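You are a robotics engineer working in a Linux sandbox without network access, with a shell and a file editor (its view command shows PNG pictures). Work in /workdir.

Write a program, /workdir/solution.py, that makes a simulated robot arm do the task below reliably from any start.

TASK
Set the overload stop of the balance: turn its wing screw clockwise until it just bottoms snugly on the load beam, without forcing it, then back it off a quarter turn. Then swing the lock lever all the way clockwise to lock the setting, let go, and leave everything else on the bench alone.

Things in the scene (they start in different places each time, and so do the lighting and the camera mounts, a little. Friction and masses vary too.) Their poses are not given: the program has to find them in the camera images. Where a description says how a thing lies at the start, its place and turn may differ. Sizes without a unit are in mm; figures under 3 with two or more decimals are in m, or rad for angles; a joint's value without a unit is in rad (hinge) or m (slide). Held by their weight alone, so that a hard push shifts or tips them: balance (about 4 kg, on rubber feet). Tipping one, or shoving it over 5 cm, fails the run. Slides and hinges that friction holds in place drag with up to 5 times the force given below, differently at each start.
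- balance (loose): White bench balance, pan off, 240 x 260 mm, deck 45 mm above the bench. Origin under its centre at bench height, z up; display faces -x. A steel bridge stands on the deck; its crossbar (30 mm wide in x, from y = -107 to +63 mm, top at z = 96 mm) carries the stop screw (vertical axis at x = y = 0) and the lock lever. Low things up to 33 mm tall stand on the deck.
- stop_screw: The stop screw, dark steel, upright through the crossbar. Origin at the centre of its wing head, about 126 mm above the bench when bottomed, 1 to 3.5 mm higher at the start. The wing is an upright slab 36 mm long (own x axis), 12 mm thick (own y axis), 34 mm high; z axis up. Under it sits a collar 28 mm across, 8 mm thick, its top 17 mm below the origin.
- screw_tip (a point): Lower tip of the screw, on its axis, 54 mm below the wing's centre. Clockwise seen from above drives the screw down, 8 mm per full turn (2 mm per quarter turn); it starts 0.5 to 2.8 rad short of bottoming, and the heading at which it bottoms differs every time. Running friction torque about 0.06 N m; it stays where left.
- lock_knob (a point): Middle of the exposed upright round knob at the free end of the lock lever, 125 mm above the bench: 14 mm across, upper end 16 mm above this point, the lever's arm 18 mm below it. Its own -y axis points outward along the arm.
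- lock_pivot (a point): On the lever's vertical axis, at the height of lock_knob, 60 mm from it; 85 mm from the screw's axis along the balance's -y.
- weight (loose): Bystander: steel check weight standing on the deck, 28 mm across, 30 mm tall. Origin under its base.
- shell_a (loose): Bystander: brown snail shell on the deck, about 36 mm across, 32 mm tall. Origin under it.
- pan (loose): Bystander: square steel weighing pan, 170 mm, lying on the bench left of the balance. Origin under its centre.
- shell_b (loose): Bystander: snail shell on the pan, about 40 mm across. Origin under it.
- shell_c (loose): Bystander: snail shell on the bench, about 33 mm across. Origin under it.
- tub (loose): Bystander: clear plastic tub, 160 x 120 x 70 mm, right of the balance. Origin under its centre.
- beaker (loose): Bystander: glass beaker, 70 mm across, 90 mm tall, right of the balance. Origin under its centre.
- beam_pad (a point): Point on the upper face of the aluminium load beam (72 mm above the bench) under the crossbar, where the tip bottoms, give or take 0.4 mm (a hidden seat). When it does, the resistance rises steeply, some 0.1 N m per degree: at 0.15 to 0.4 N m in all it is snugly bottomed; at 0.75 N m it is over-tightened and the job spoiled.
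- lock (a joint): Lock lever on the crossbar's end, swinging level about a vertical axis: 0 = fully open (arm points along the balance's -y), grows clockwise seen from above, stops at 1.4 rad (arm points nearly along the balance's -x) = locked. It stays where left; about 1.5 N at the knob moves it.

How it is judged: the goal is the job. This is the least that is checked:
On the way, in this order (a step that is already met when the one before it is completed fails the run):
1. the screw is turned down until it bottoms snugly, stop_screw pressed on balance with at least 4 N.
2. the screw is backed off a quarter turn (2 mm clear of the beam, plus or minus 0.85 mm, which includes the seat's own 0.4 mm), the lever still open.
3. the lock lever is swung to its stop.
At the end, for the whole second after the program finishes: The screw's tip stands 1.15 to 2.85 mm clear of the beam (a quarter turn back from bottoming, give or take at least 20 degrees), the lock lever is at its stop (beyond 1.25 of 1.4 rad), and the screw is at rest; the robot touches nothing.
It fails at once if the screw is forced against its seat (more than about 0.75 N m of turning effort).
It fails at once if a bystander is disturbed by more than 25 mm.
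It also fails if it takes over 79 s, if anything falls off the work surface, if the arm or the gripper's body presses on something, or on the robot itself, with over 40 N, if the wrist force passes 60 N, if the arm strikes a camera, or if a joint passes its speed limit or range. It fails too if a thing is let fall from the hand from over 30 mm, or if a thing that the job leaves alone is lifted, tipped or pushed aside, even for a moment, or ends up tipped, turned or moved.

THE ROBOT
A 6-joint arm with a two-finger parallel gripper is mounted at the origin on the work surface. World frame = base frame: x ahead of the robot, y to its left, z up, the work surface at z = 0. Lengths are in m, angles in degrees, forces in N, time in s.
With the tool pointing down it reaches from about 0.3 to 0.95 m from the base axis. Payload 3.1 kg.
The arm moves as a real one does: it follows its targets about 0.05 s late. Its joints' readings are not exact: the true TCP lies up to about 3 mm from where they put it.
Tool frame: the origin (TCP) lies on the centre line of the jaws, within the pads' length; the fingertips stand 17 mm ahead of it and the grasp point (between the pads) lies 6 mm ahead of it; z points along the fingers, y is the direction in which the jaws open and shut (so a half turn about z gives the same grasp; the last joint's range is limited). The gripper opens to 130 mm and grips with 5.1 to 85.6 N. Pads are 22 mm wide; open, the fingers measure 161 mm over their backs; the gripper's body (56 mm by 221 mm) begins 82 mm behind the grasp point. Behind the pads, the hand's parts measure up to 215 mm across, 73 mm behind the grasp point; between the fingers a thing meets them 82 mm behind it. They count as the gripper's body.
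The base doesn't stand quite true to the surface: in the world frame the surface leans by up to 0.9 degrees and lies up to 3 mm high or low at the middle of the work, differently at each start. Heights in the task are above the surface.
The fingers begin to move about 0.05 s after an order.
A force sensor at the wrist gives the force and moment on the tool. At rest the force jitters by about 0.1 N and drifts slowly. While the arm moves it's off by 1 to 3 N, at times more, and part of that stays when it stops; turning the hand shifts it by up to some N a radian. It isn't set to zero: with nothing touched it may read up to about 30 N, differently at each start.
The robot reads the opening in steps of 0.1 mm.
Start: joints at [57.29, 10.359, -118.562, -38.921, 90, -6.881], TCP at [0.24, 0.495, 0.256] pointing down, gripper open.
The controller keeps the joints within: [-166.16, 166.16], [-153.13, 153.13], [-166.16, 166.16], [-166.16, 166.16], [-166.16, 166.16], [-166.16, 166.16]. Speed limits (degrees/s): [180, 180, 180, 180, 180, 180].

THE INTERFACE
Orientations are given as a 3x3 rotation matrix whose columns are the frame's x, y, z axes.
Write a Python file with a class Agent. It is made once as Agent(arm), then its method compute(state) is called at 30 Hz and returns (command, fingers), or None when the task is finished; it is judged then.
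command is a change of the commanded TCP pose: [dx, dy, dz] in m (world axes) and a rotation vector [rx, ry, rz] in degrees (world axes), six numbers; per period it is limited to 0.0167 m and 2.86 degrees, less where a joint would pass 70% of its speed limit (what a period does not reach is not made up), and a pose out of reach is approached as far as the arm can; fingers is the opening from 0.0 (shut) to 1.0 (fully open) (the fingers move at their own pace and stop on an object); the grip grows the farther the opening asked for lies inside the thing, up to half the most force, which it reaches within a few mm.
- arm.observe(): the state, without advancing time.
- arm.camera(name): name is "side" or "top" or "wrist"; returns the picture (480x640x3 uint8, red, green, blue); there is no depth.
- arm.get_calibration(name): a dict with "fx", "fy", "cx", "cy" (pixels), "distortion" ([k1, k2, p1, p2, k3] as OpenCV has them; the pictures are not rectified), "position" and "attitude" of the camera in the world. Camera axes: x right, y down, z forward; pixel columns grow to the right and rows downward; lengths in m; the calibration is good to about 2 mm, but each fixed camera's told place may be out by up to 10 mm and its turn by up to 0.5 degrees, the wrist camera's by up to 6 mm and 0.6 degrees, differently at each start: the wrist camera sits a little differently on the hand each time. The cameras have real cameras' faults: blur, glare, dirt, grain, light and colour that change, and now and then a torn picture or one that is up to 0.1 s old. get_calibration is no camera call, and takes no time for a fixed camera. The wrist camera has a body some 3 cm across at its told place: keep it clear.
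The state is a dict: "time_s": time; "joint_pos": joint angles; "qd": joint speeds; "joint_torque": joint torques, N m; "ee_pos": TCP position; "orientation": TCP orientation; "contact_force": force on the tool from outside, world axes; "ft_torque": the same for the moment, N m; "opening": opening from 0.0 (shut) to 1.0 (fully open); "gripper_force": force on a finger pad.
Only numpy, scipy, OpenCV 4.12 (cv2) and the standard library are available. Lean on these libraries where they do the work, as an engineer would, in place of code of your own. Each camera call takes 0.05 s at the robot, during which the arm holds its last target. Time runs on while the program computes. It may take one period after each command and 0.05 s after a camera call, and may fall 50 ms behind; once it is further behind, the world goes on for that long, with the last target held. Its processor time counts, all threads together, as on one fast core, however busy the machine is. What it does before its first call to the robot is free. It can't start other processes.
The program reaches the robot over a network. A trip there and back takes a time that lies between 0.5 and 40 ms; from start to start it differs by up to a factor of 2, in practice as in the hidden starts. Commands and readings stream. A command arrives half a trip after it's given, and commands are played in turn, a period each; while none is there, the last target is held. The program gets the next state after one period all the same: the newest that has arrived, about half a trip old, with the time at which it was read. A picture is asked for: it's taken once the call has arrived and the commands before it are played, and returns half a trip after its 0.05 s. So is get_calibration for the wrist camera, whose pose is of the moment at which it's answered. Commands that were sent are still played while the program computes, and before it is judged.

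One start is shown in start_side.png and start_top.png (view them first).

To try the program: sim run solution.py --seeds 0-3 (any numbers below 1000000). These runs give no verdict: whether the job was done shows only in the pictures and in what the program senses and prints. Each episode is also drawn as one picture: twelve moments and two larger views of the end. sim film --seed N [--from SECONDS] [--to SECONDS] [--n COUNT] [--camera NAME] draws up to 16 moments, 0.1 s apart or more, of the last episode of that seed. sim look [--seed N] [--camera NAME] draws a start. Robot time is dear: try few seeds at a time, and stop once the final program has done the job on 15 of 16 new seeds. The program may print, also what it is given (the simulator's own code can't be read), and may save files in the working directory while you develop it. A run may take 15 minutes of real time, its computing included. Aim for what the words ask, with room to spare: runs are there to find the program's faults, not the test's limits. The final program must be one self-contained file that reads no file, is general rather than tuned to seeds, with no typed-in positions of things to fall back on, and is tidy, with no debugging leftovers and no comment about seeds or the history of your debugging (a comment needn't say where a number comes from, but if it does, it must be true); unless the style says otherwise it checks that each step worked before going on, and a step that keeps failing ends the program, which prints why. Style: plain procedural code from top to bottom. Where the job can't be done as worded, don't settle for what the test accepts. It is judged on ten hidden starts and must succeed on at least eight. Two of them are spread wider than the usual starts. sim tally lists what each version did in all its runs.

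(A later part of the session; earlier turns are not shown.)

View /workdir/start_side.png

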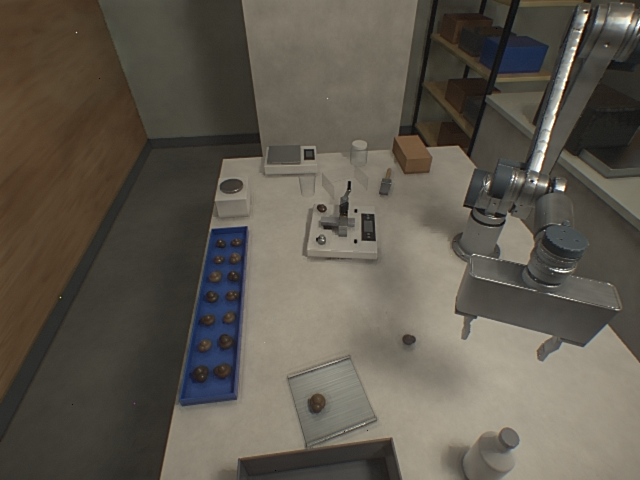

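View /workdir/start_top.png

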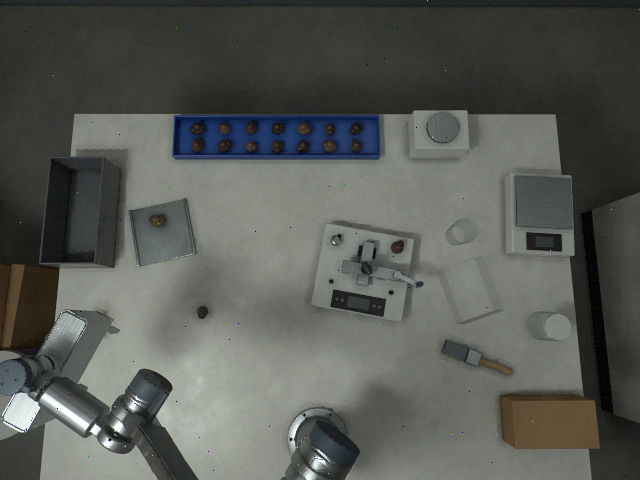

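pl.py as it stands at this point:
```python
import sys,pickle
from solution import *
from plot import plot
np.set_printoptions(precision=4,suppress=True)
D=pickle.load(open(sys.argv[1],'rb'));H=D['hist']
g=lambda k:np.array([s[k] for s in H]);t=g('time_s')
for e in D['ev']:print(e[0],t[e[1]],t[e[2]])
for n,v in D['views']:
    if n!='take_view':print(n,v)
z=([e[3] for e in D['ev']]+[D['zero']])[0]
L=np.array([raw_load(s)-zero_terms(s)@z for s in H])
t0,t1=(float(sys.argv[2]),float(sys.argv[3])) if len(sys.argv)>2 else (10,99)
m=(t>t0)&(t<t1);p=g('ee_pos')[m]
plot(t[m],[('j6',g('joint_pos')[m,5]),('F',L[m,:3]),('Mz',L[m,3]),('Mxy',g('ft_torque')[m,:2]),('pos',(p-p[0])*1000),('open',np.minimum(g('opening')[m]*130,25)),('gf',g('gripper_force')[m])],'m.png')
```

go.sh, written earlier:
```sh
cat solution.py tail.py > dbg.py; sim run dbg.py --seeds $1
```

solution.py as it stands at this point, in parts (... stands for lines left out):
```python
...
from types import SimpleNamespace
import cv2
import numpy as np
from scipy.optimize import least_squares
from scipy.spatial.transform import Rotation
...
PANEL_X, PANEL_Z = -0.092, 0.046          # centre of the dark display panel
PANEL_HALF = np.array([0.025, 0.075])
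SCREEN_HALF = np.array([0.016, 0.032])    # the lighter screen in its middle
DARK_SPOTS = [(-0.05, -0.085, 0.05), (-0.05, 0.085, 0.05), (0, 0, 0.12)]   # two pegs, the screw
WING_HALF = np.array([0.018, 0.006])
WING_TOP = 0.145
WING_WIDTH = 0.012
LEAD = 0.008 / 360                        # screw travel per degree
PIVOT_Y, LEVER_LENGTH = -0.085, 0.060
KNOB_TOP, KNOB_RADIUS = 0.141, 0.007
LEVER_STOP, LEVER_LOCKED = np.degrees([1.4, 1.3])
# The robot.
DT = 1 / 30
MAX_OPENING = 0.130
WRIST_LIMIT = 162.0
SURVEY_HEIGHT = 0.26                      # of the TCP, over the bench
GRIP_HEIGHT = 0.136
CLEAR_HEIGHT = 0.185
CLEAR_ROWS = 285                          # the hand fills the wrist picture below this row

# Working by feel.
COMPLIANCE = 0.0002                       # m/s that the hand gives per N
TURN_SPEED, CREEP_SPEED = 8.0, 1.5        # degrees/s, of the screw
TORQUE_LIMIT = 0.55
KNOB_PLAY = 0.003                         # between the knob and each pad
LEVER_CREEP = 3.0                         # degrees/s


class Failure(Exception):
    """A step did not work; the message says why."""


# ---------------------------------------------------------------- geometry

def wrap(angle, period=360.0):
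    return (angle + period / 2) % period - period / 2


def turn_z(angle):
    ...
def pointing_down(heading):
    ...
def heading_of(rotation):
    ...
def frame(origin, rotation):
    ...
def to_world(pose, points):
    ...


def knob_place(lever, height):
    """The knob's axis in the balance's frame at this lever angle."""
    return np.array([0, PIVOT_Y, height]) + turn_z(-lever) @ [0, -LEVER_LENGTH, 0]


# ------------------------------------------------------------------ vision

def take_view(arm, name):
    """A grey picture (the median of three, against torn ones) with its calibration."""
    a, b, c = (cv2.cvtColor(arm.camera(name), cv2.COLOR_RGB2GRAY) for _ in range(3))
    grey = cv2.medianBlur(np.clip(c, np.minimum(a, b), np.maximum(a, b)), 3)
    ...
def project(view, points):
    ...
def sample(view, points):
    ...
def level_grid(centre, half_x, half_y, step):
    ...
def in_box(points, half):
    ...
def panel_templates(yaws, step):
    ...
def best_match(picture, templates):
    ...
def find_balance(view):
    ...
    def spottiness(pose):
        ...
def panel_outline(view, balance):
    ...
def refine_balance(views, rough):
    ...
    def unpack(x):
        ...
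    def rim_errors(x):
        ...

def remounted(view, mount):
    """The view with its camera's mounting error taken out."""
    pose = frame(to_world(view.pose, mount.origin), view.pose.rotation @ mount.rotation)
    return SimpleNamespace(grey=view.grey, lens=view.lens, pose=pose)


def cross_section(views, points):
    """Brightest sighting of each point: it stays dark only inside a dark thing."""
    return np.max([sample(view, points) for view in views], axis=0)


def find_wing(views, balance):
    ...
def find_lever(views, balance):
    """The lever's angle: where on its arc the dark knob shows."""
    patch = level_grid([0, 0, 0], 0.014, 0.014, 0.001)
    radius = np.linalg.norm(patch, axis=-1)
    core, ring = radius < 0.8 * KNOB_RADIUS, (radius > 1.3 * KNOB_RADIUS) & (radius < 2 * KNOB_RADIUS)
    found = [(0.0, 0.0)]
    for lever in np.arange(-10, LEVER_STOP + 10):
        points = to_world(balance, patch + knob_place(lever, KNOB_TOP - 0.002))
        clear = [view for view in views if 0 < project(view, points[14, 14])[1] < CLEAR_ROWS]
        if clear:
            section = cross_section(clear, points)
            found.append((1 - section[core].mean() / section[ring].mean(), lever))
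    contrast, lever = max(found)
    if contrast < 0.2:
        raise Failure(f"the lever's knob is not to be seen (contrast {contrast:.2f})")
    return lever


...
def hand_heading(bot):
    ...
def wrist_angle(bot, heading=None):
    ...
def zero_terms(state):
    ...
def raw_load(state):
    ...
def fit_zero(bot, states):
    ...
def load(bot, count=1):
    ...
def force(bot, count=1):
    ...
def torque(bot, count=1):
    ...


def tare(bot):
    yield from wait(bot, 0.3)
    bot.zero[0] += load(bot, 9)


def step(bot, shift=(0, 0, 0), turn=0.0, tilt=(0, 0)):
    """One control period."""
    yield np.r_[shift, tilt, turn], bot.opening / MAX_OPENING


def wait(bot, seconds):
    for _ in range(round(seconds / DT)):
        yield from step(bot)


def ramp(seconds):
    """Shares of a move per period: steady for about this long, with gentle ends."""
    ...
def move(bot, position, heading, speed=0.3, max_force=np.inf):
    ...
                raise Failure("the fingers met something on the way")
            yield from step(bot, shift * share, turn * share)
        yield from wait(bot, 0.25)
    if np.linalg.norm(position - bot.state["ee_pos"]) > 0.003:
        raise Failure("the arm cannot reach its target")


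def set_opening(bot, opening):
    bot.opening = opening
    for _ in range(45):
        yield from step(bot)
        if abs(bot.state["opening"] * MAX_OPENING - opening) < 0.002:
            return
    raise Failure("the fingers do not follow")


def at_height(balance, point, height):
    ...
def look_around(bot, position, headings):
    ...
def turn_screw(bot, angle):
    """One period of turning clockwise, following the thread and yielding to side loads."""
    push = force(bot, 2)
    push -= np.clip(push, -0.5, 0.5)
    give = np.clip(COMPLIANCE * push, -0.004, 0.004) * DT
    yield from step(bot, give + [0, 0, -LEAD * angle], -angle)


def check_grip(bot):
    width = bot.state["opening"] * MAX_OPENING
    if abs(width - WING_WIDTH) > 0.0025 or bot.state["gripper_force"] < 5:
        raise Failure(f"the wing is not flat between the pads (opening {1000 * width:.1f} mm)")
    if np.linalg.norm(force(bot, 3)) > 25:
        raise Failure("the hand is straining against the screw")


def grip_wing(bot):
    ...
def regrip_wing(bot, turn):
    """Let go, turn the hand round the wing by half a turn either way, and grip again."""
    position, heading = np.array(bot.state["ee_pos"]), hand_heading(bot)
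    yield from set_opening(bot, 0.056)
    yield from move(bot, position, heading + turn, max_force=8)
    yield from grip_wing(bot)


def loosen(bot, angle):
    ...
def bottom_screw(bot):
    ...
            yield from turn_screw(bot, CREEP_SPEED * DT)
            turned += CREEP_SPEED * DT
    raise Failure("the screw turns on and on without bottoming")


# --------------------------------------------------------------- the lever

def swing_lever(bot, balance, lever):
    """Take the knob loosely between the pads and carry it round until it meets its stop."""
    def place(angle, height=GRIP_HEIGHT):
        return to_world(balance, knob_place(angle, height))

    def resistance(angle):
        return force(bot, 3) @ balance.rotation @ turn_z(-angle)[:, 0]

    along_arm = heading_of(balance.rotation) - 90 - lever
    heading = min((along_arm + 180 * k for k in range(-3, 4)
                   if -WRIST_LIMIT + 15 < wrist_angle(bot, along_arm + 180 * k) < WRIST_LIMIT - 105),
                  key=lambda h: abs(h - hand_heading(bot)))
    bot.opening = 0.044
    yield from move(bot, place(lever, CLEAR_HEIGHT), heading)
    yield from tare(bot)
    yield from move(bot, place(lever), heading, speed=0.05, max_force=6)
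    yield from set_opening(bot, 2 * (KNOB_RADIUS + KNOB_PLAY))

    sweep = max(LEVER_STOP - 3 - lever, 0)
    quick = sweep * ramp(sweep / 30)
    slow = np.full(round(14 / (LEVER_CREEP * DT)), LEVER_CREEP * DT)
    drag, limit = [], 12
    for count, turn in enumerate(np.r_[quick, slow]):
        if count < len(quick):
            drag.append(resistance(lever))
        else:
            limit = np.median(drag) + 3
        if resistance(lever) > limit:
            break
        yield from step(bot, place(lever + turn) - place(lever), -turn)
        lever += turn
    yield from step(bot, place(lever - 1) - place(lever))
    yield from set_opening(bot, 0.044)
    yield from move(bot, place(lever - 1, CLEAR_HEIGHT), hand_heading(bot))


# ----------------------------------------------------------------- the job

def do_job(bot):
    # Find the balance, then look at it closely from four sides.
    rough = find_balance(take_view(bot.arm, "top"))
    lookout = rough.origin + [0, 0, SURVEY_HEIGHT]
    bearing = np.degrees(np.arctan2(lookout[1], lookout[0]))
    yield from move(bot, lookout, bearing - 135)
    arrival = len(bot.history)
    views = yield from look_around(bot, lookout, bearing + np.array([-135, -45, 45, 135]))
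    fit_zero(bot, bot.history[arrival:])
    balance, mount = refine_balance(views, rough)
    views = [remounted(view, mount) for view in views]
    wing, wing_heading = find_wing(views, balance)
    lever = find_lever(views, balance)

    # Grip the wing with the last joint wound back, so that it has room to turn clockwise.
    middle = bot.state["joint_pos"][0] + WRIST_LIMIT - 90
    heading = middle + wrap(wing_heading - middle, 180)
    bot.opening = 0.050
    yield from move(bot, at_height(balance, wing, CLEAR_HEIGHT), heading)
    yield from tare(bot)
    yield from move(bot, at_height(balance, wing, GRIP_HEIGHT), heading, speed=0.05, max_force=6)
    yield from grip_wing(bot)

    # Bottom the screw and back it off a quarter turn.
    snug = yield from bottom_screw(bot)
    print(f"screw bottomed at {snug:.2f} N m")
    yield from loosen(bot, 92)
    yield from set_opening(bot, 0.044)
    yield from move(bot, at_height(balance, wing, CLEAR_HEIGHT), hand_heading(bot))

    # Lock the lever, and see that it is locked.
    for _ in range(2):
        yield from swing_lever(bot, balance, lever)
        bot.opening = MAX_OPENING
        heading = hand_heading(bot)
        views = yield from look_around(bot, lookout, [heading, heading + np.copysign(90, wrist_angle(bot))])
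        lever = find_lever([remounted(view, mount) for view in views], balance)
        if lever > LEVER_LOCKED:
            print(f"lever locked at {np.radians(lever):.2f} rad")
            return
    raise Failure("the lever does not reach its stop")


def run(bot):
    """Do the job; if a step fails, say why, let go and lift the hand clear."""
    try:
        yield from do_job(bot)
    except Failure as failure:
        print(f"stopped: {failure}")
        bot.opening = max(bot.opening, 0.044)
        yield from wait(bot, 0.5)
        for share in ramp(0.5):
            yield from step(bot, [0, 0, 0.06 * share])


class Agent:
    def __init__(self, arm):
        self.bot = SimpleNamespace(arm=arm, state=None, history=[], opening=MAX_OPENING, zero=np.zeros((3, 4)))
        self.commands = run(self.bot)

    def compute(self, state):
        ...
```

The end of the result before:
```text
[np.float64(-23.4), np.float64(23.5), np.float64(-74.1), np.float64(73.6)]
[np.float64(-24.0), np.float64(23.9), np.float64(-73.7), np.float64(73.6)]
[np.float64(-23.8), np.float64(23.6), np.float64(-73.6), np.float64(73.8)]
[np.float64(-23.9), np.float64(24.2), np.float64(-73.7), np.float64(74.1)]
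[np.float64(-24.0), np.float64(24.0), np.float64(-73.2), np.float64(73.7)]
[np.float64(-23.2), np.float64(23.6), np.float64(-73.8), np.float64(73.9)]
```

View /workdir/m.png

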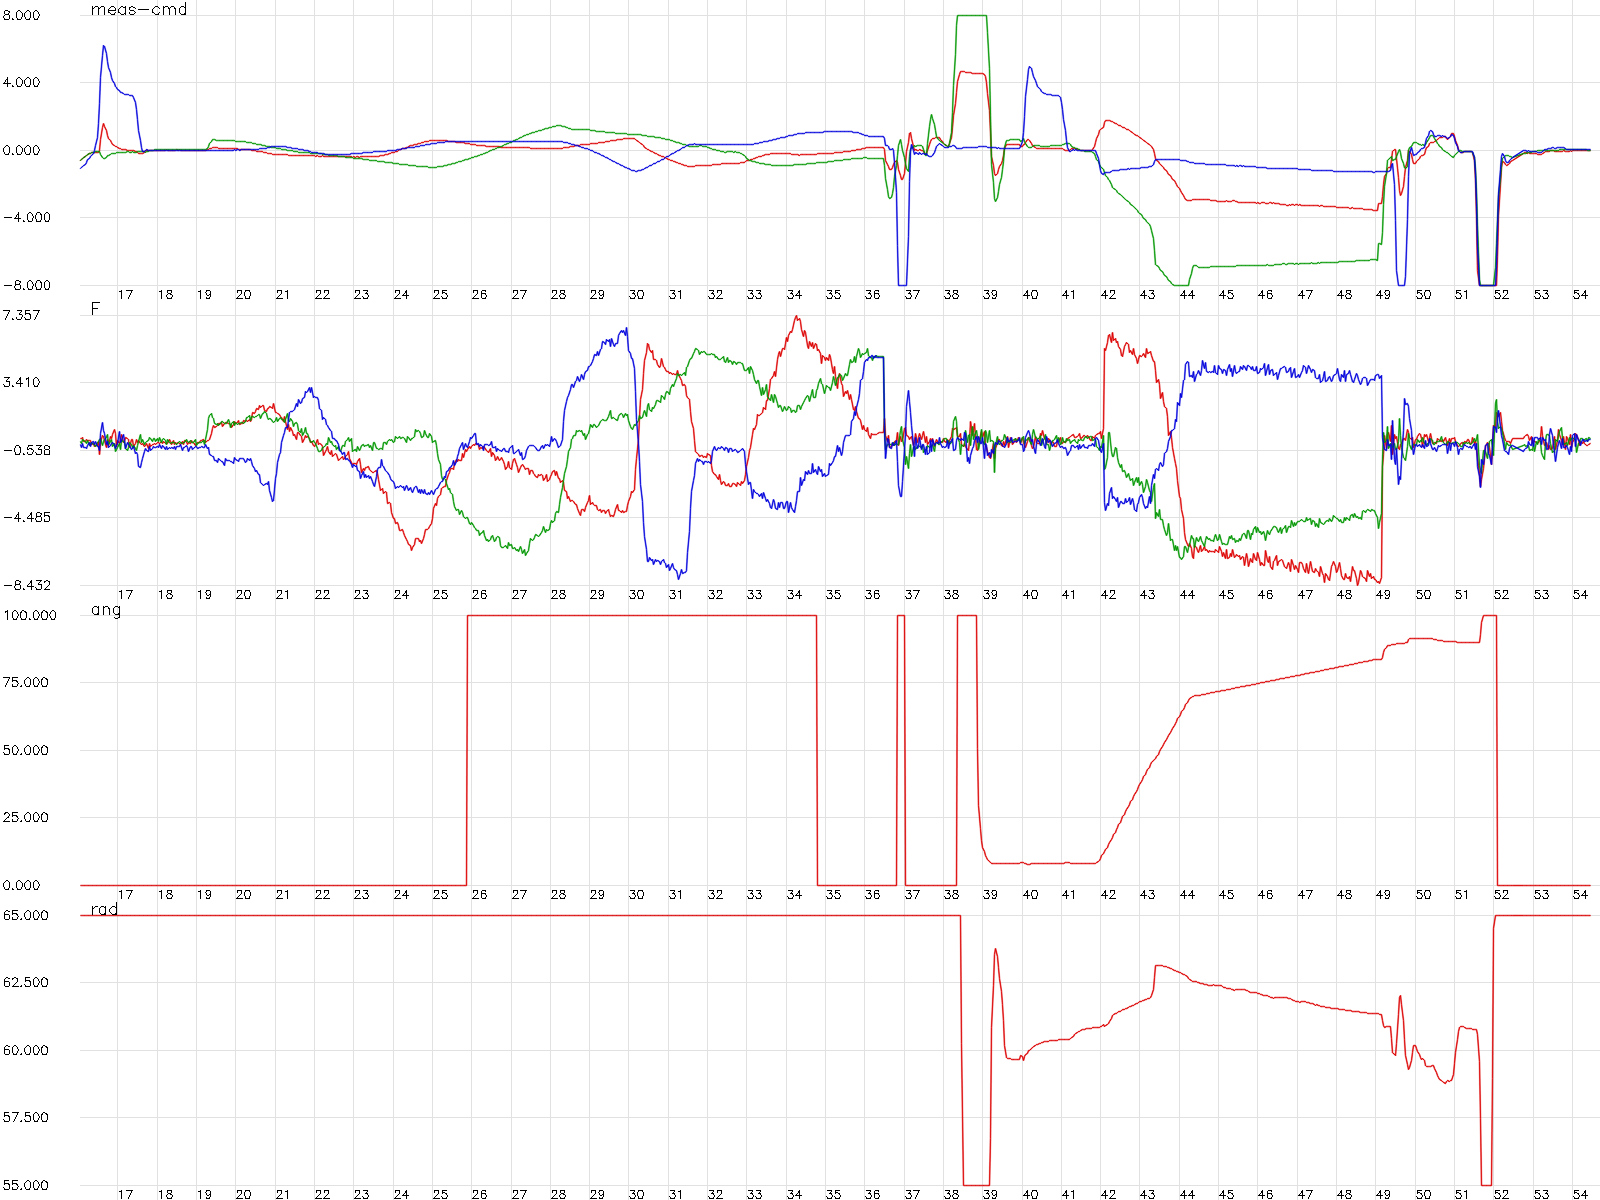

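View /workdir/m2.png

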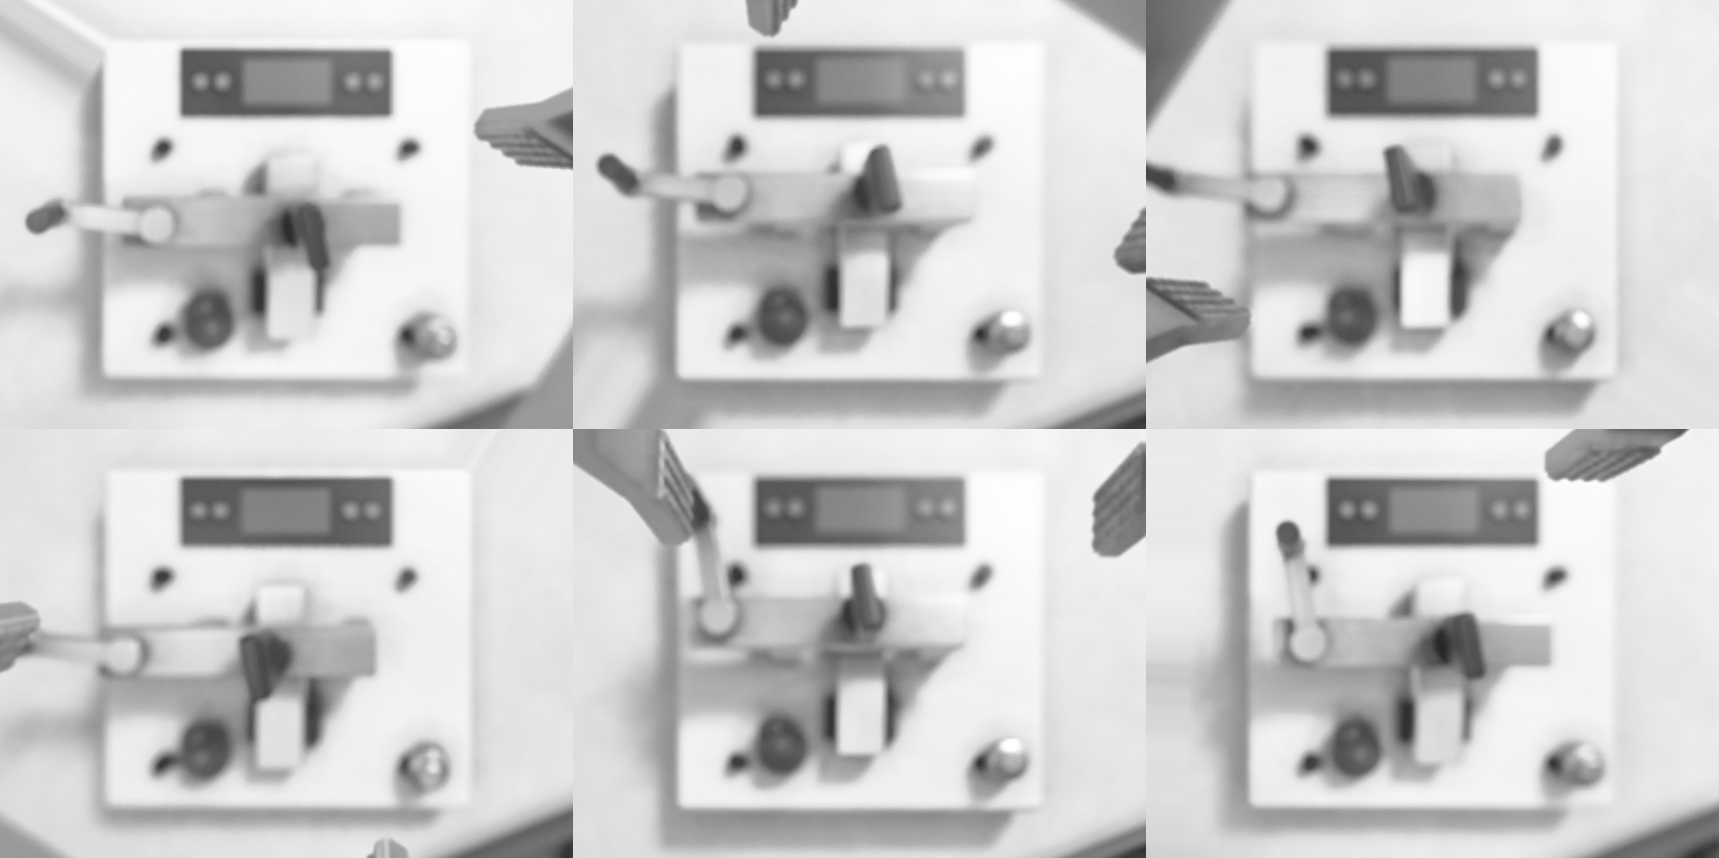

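```bash
cd /workdir; python3 - <<'E'
s=open('solution.py').read()
def sub(a,b,new):
    global s
    i=s.index(a);j=s.index(b,i);s=s[:i]+new+s[j:]
def rep(a,b):
    global s
    assert a in s,a
    s=s.replace(a,b)
sub('def step(','def wait(','''def step(bot, shift=(0, 0, 0), turn=0.0, tilt=(0, 0)):
    """One control period."""
    bot.target = bot.target + shift
    yield np.r_[shift, tilt, turn], bot.opening / MAX_OPENING


''')
sub('def move(','def set_opening','''def true_up(bot):
    """With the arm at rest and free: take its place as the commanded one, and stand the tool upright."""
    bot.target = np.array(bot.state["ee_pos"])
    upright = pointing_down(hand_heading(bot)) @ np.transpose(bot.state["orientation"])
    yield from step(bot, tilt=Rotation.from_matrix(upright).as_rotvec(degrees=True)[:2])


def move(bot, position, heading, speed=0.25, max_force=np.inf):
    """Move straight to a place and heading, and settle there."""
    shift, turn = position - bot.target, heading - hand_heading(bot)
    for share in ramp(max(np.linalg.norm(shift) / speed, abs(turn) / 80)):
        if np.linalg.norm(force(bot, 2)) > max_force:
            raise Failure("the fingers met something on the way")
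        yield from step(bot, shift * share, turn * share)
    yield from wait(bot, 0.3)
    if np.linalg.norm(position - bot.state["ee_pos"]) > 0.015:
        raise Failure("the arm does not reach its target")


def give_way(bot):
    """A period's shift that eases the load on the hand, damped by a pull to where the hand is."""
    speed = COMPLIANCE * force(bot, 2) + DAMPING * (bot.state["ee_pos"] - bot.target)
    return np.clip(speed, -0.01, 0.01) * DT


''')
sub('    push = force(bot, 2)','def check_grip','''    yield from step(bot, give_way(bot) + [0, 0, -LEAD * angle], -angle)


''')
rep('''    position, heading = np.array(bot.state["ee_pos"]), hand_heading(bot)
    yield from set_opening(bot, 0.056)
    yield from move(bot, position, heading + turn, max_force=8)''','''    yield from set_opening(bot, 0.056)
    yield from wait(bot, 0.2)
    yield from move(bot, bot.target, hand_heading(bot) + turn, max_force=8)''')
sub('def swing_lever','# -------------------------------------------------------------','''def swing_lever(bot, balance, lever):
    """Take the knob loosely between the pads and carry it round. Returns whether a stop was felt."""
    along_arm = heading_of(balance.rotation) - 90 - lever
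    heading = min((along_arm + 180 * k for k in range(-3, 4)
                   if -WRIST_LIMIT + 15 < wrist_angle(bot, along_arm + 180 * k) < WRIST_LIMIT - 105),
                  key=lambda h: abs(h - hand_heading(bot)))
    bot.opening = LOOSE_OPENING
    yield from move(bot, to_world(balance, knob_place(lever, CLEAR_HEIGHT)), heading)
    yield from tare(bot)
    yield from move(bot, to_world(balance, knob_place(lever, GRIP_HEIGHT)), heading, speed=0.06, max_force=6)
    yield from set_opening(bot, 2 * (KNOB_RADIUS + KNOB_PLAY))

    # The arm yields under load, so the swing is steered by where the hand really is.
    drag, stopped = [], False
    for _ in range(round(8 / DT)):
        x, y, _ = (bot.state["ee_pos"] - balance.origin) @ balance.rotation - [0, PIVOT_Y, 0]
        angle = np.degrees(np.arctan2(-x, -y))
        ahead = balance.rotation @ turn_z(-angle) @ [-1, 0, 0]
        resistance = -force(bot, 3) @ ahead
        near_stop = angle > LEVER_STOP - 6
        if not near_stop:
            drag.append(resistance)
        usual = np.median(drag[-30:]) if drag else LEVER_FORCE_LIMIT
        if resistance > LEVER_FORCE_LIMIT or near_stop and resistance > usual + 3:
            stopped = True
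            break
        if angle > LEVER_STOP + 12:
            break
        advance = LEVER_LENGTH * np.radians(8 if near_stop else 25) * DT
        give = give_way(bot)
        yield from step(bot, give + (advance - give @ ahead) * ahead, lever - angle)
        lever = angle

    # Unload the arm as the fingers open, so that it does not spring on.
    bot.opening = LOOSE_OPENING
    slack = bot.state["ee_pos"] - bot.target
    for share in ramp(0):
        yield from step(bot, slack * share)
    yield from move(bot, at_height(balance, bot.target, CLEAR_HEIGHT), hand_heading(bot), speed=0.15)
    return stopped


''')
sub('def do_job','def run(','''def do_job(bot):
    # Find the balance, then look at it closely from four sides.
    rough = find_balance(take_view(bot.arm, "top"))
    lookout = rough.origin + [0, 0, SURVEY_HEIGHT]
    headings = np.degrees(np.arctan2(lookout[1], lookout[0])) + np.array([-135, -45, 45, 135])
    yield from true_up(bot)
    yield from move(bot, lookout, headings[0], speed=0.3)
    arrival = len(bot.history)
    views = [take_view(bot.arm, "wrist")]
    views += yield from look_around(bot, lookout, headings[1:])
    yield from true_up(bot)
    fit_zero(bot, bot.history[arrival:])
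    balance, mount = refine_balance(views, rough)
    views = [remounted(view, mount) for view in views]
    wing, wing_heading = find_wing(views, balance)
    lever = find_lever(views, balance)

    # Grip the wing with the last joint wound back, so that it has room to turn clockwise.
    middle = bot.state["joint_pos"][0] + WRIST_LIMIT - 90
    heading = middle + wrap(wing_heading - middle, 180)
    bot.opening = LOOSE_OPENING
    yield from move(bot, at_height(balance, wing, CLEAR_HEIGHT), heading, speed=0.15)
    yield from tare(bot)
    yield from move(bot, at_height(balance, wing, GRIP_HEIGHT), heading, speed=0.06, max_force=6)
    yield from grip_wing(bot)

    # Bottom the screw and back it off a quarter turn.
    snug = yield from bottom_screw(bot)
    seat_heading = hand_heading(bot)
    print(f"screw bottomed at {snug:.2f} N m")
    yield from loosen(bot, 90 + SNUG_TWIST)
    yield from set_opening(bot, LOOSE_OPENING)
    yield from move(bot, at_height(balance, wing, CLEAR_HEIGHT), hand_heading(bot), speed=0.15)

    # Lock the lever, then look at lever and wing from two opposite sides.
    lookout = to_world(balance, knob_place(LEVER_STOP, SURVEY_HEIGHT) * [0.5, 0.5, 1])
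    for _ in range(2):
        stopped = yield from swing_lever(bot, balance, lever)
        bot.opening = MAX_OPENING
        first = np.clip(abs(wrist_angle(bot)), 30, 150) * np.copysign(1, wrist_angle(bot))
        headings = bot.state["joint_pos"][0] - np.array([first, first - np.copysign(180, first)])
        views = [remounted(view, mount) for view in (yield from look_around(bot, lookout, headings))]
        lever = find_lever(views, balance)
        if stopped and lever > LEVER_LOCKED:
            break
    else:
        raise Failure("the lever does not reach its stop")
    backed_off = (find_wing(views, balance)[1] - seat_heading - SNUG_TWIST) % 180
    if abs(backed_off - 90) > 15:
        raise Failure(f"the wing stands {backed_off:.0f} degrees back from its seat, not a quarter turn")
    print(f"done: screw backed off {backed_off:.0f} degrees, lever at {np.radians(lever):.2f} rad")


''')
rep('max(bot.opening, 0.044)','max(bot.opening, LOOSE_OPENING)')
rep('''state=None, history=[], opening=MAX_OPENING, zero=np.zeros((3, 4)))''','''state=None, history=[], target=None,
                                   opening=MAX_OPENING, zero=np.zeros((3, 4)))''')
sub('CLEAR_ROWS =','class Failure','''LOOSE_OPENING = 0.046

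# Working by feel.
COMPLIANCE = 0.0003                       # m/s that the hand gives per N
DAMPING = 1.5                             # 1/s
TURN_SPEED, CREEP_SPEED = 8.0, 1.5        # degrees/s, of the screw
SNUG_TORQUE, TORQUE_LIMIT = 0.25, 0.55
SNUG_TWIST = 2.0                          # from first touch of the seat to snug
KNOB_PLAY = 0.003                         # between the knob and each pad
LEVER_FORCE_LIMIT = 13.0


''')
rep('max(0.24,','max(SNUG_TORQUE,')
rep('0 < project(view, points[14, 14])[1] < CLEAR_ROWS','in_sight(view, points[14, 14])')
rep('def cross_section','''def in_sight(view, point):
    """Whether a point shows in a wrist picture, beyond or between the open fingers."""
    column, row = project(view, point)
    return 0 < column < 640 and 0 < row < (385 if 170 < column < 395 else 275)


def cross_section''')
open('solution.py','w').write(s)
E
bash go.sh 1-3; for f in $(ls -tr d/run*|tail -3); do python3 pl.py $f | grep -v '^  '|cut -c1-110; cp m.png ${f%.pk}.png; mv ${f%.pk}.png pics/; done; ls pics
```

```text
seed 1: ran (44.85 s, 0.19 s of it while the program computed)
  peaks (forces smoothed over 0.04 s; joint_speed as a share of its limit): {'wrist_N': 19.85, 'joint_speed': 0.45}
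  printed:
    screw bottomed at 0.27 N m
    done: screw backed off 89 degrees, lever at 1.45 rad
    d/run_17563429379414_785.pk
seed 2: ran (47.12 s, 0.3 s of it while the program computed)
  peaks (forces smoothed over 0.04 s; joint_speed as a share of its limit): {'wrist_N': 11.12, 'joint_speed': 0.45}
  printed:
    screw bottomed at 0.27 N m
    done: screw backed off 85 degrees, lever at 1.41 rad
    d/run_17562191609135_496.pk
seed 3: ran (52.13 s, 0.22 s of it while the program computed)
  peaks (forces smoothed over 0.04 s; joint_speed as a share of its limit): {'wrist_N': 11.32, 'joint_speed': 0.49}
  printed:
    screw bottomed at 0.26 N m
    done: screw backed off 85 degrees, lever at 1.43 rad
    d/run_17575238545036_877.pk
seed 1 drawn, picture: /workdir/pics/film_6_1.png
seed 2 drawn, picture: /workdir/pics/film_6_2.png
seed 3 drawn, picture: /workdir/pics/film_6_3.png
3 run
grip_wing 12.775 15.175
bottom_screw 15.175 27.5083
loosen 27.5083 31.175
swing_lever 32.4083 41.275
find_balance namespace(origin=array([ 0.5595, -0.0044,  0.    ]), rotation=array([[ 0.9511,  0.309 ,  0.    ],
refine_balance (namespace(origin=array([ 0.5488, -0.0072, -0.0011]), rotation=array([[ 0.9457,  0.325 , -0.001
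find_wing (array([ 0.5476, -0.0098,  0.1439]), np.float64(-30.96703887777484))
find_lever 18.0
find_lever 81.0
find_wing (array([ 0.5454, -0.0101,  0.1439]), np.float64(-30.96703887777484))
grip_wing 12.7583 15.1583
bottom_screw 15.1583 25.125
loosen 25.125 28.7917
swing_lever 30.025 38.9917
find_balance namespace(origin=array([0.6023, 0.2025, 0.    ]), rotation=array([[ 0.9272, -0.3746,  0.    ],
refine_balance (namespace(origin=array([ 0.6104,  0.1863, -0.0017]), rotation=array([[ 0.9352, -0.3529,  0.028
find_wing (array([0.6127, 0.1867, 0.1433]), np.float64(92.67962340905721))
find_lever 5.0
find_lever 83.0
find_wing (array([0.6113, 0.1861, 0.1433]), np.float64(-67.32037659094279))
grip_wing 14.025 16.425
bottom_screw 16.425 32.0917
loosen 32.0917 35.7583
swing_lever 36.9917 46.2917
find_balance namespace(origin=array([ 0.6179, -0.0418,  0.    ]), rotation=array([[ 0.9994, -0.0349,  0.    ],
refine_balance (namespace(origin=array([ 0.6153, -0.0308, -0.0009]), rotation=array([[ 0.9978, -0.0663,  0.009
find_wing (array([ 0.6117, -0.0335,  0.1441]), np.float64(-12.197834277093836))
find_lever 6.0
find_lever 82.0
find_wing (array([ 0.6117, -0.033 ,  0.1441]), np.float64(-42.19783427709384))
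film_2_0.png
film_3_0.png
film_6_1.png
film_6_2.png
film_6_3.png
look_1.png
look_2.png
look_3.png
look_4.png
look_5.png
look_6.png
look_7.png
run_17562191609135_496.png
run_17563429379414_785.png
run_17575238545036_877.png
```

View /workdir/pics/run_17563429379414_785.png

View /workdir/pics/run_17575238545036_877.png

View /workdir/pics/film_6_1.png

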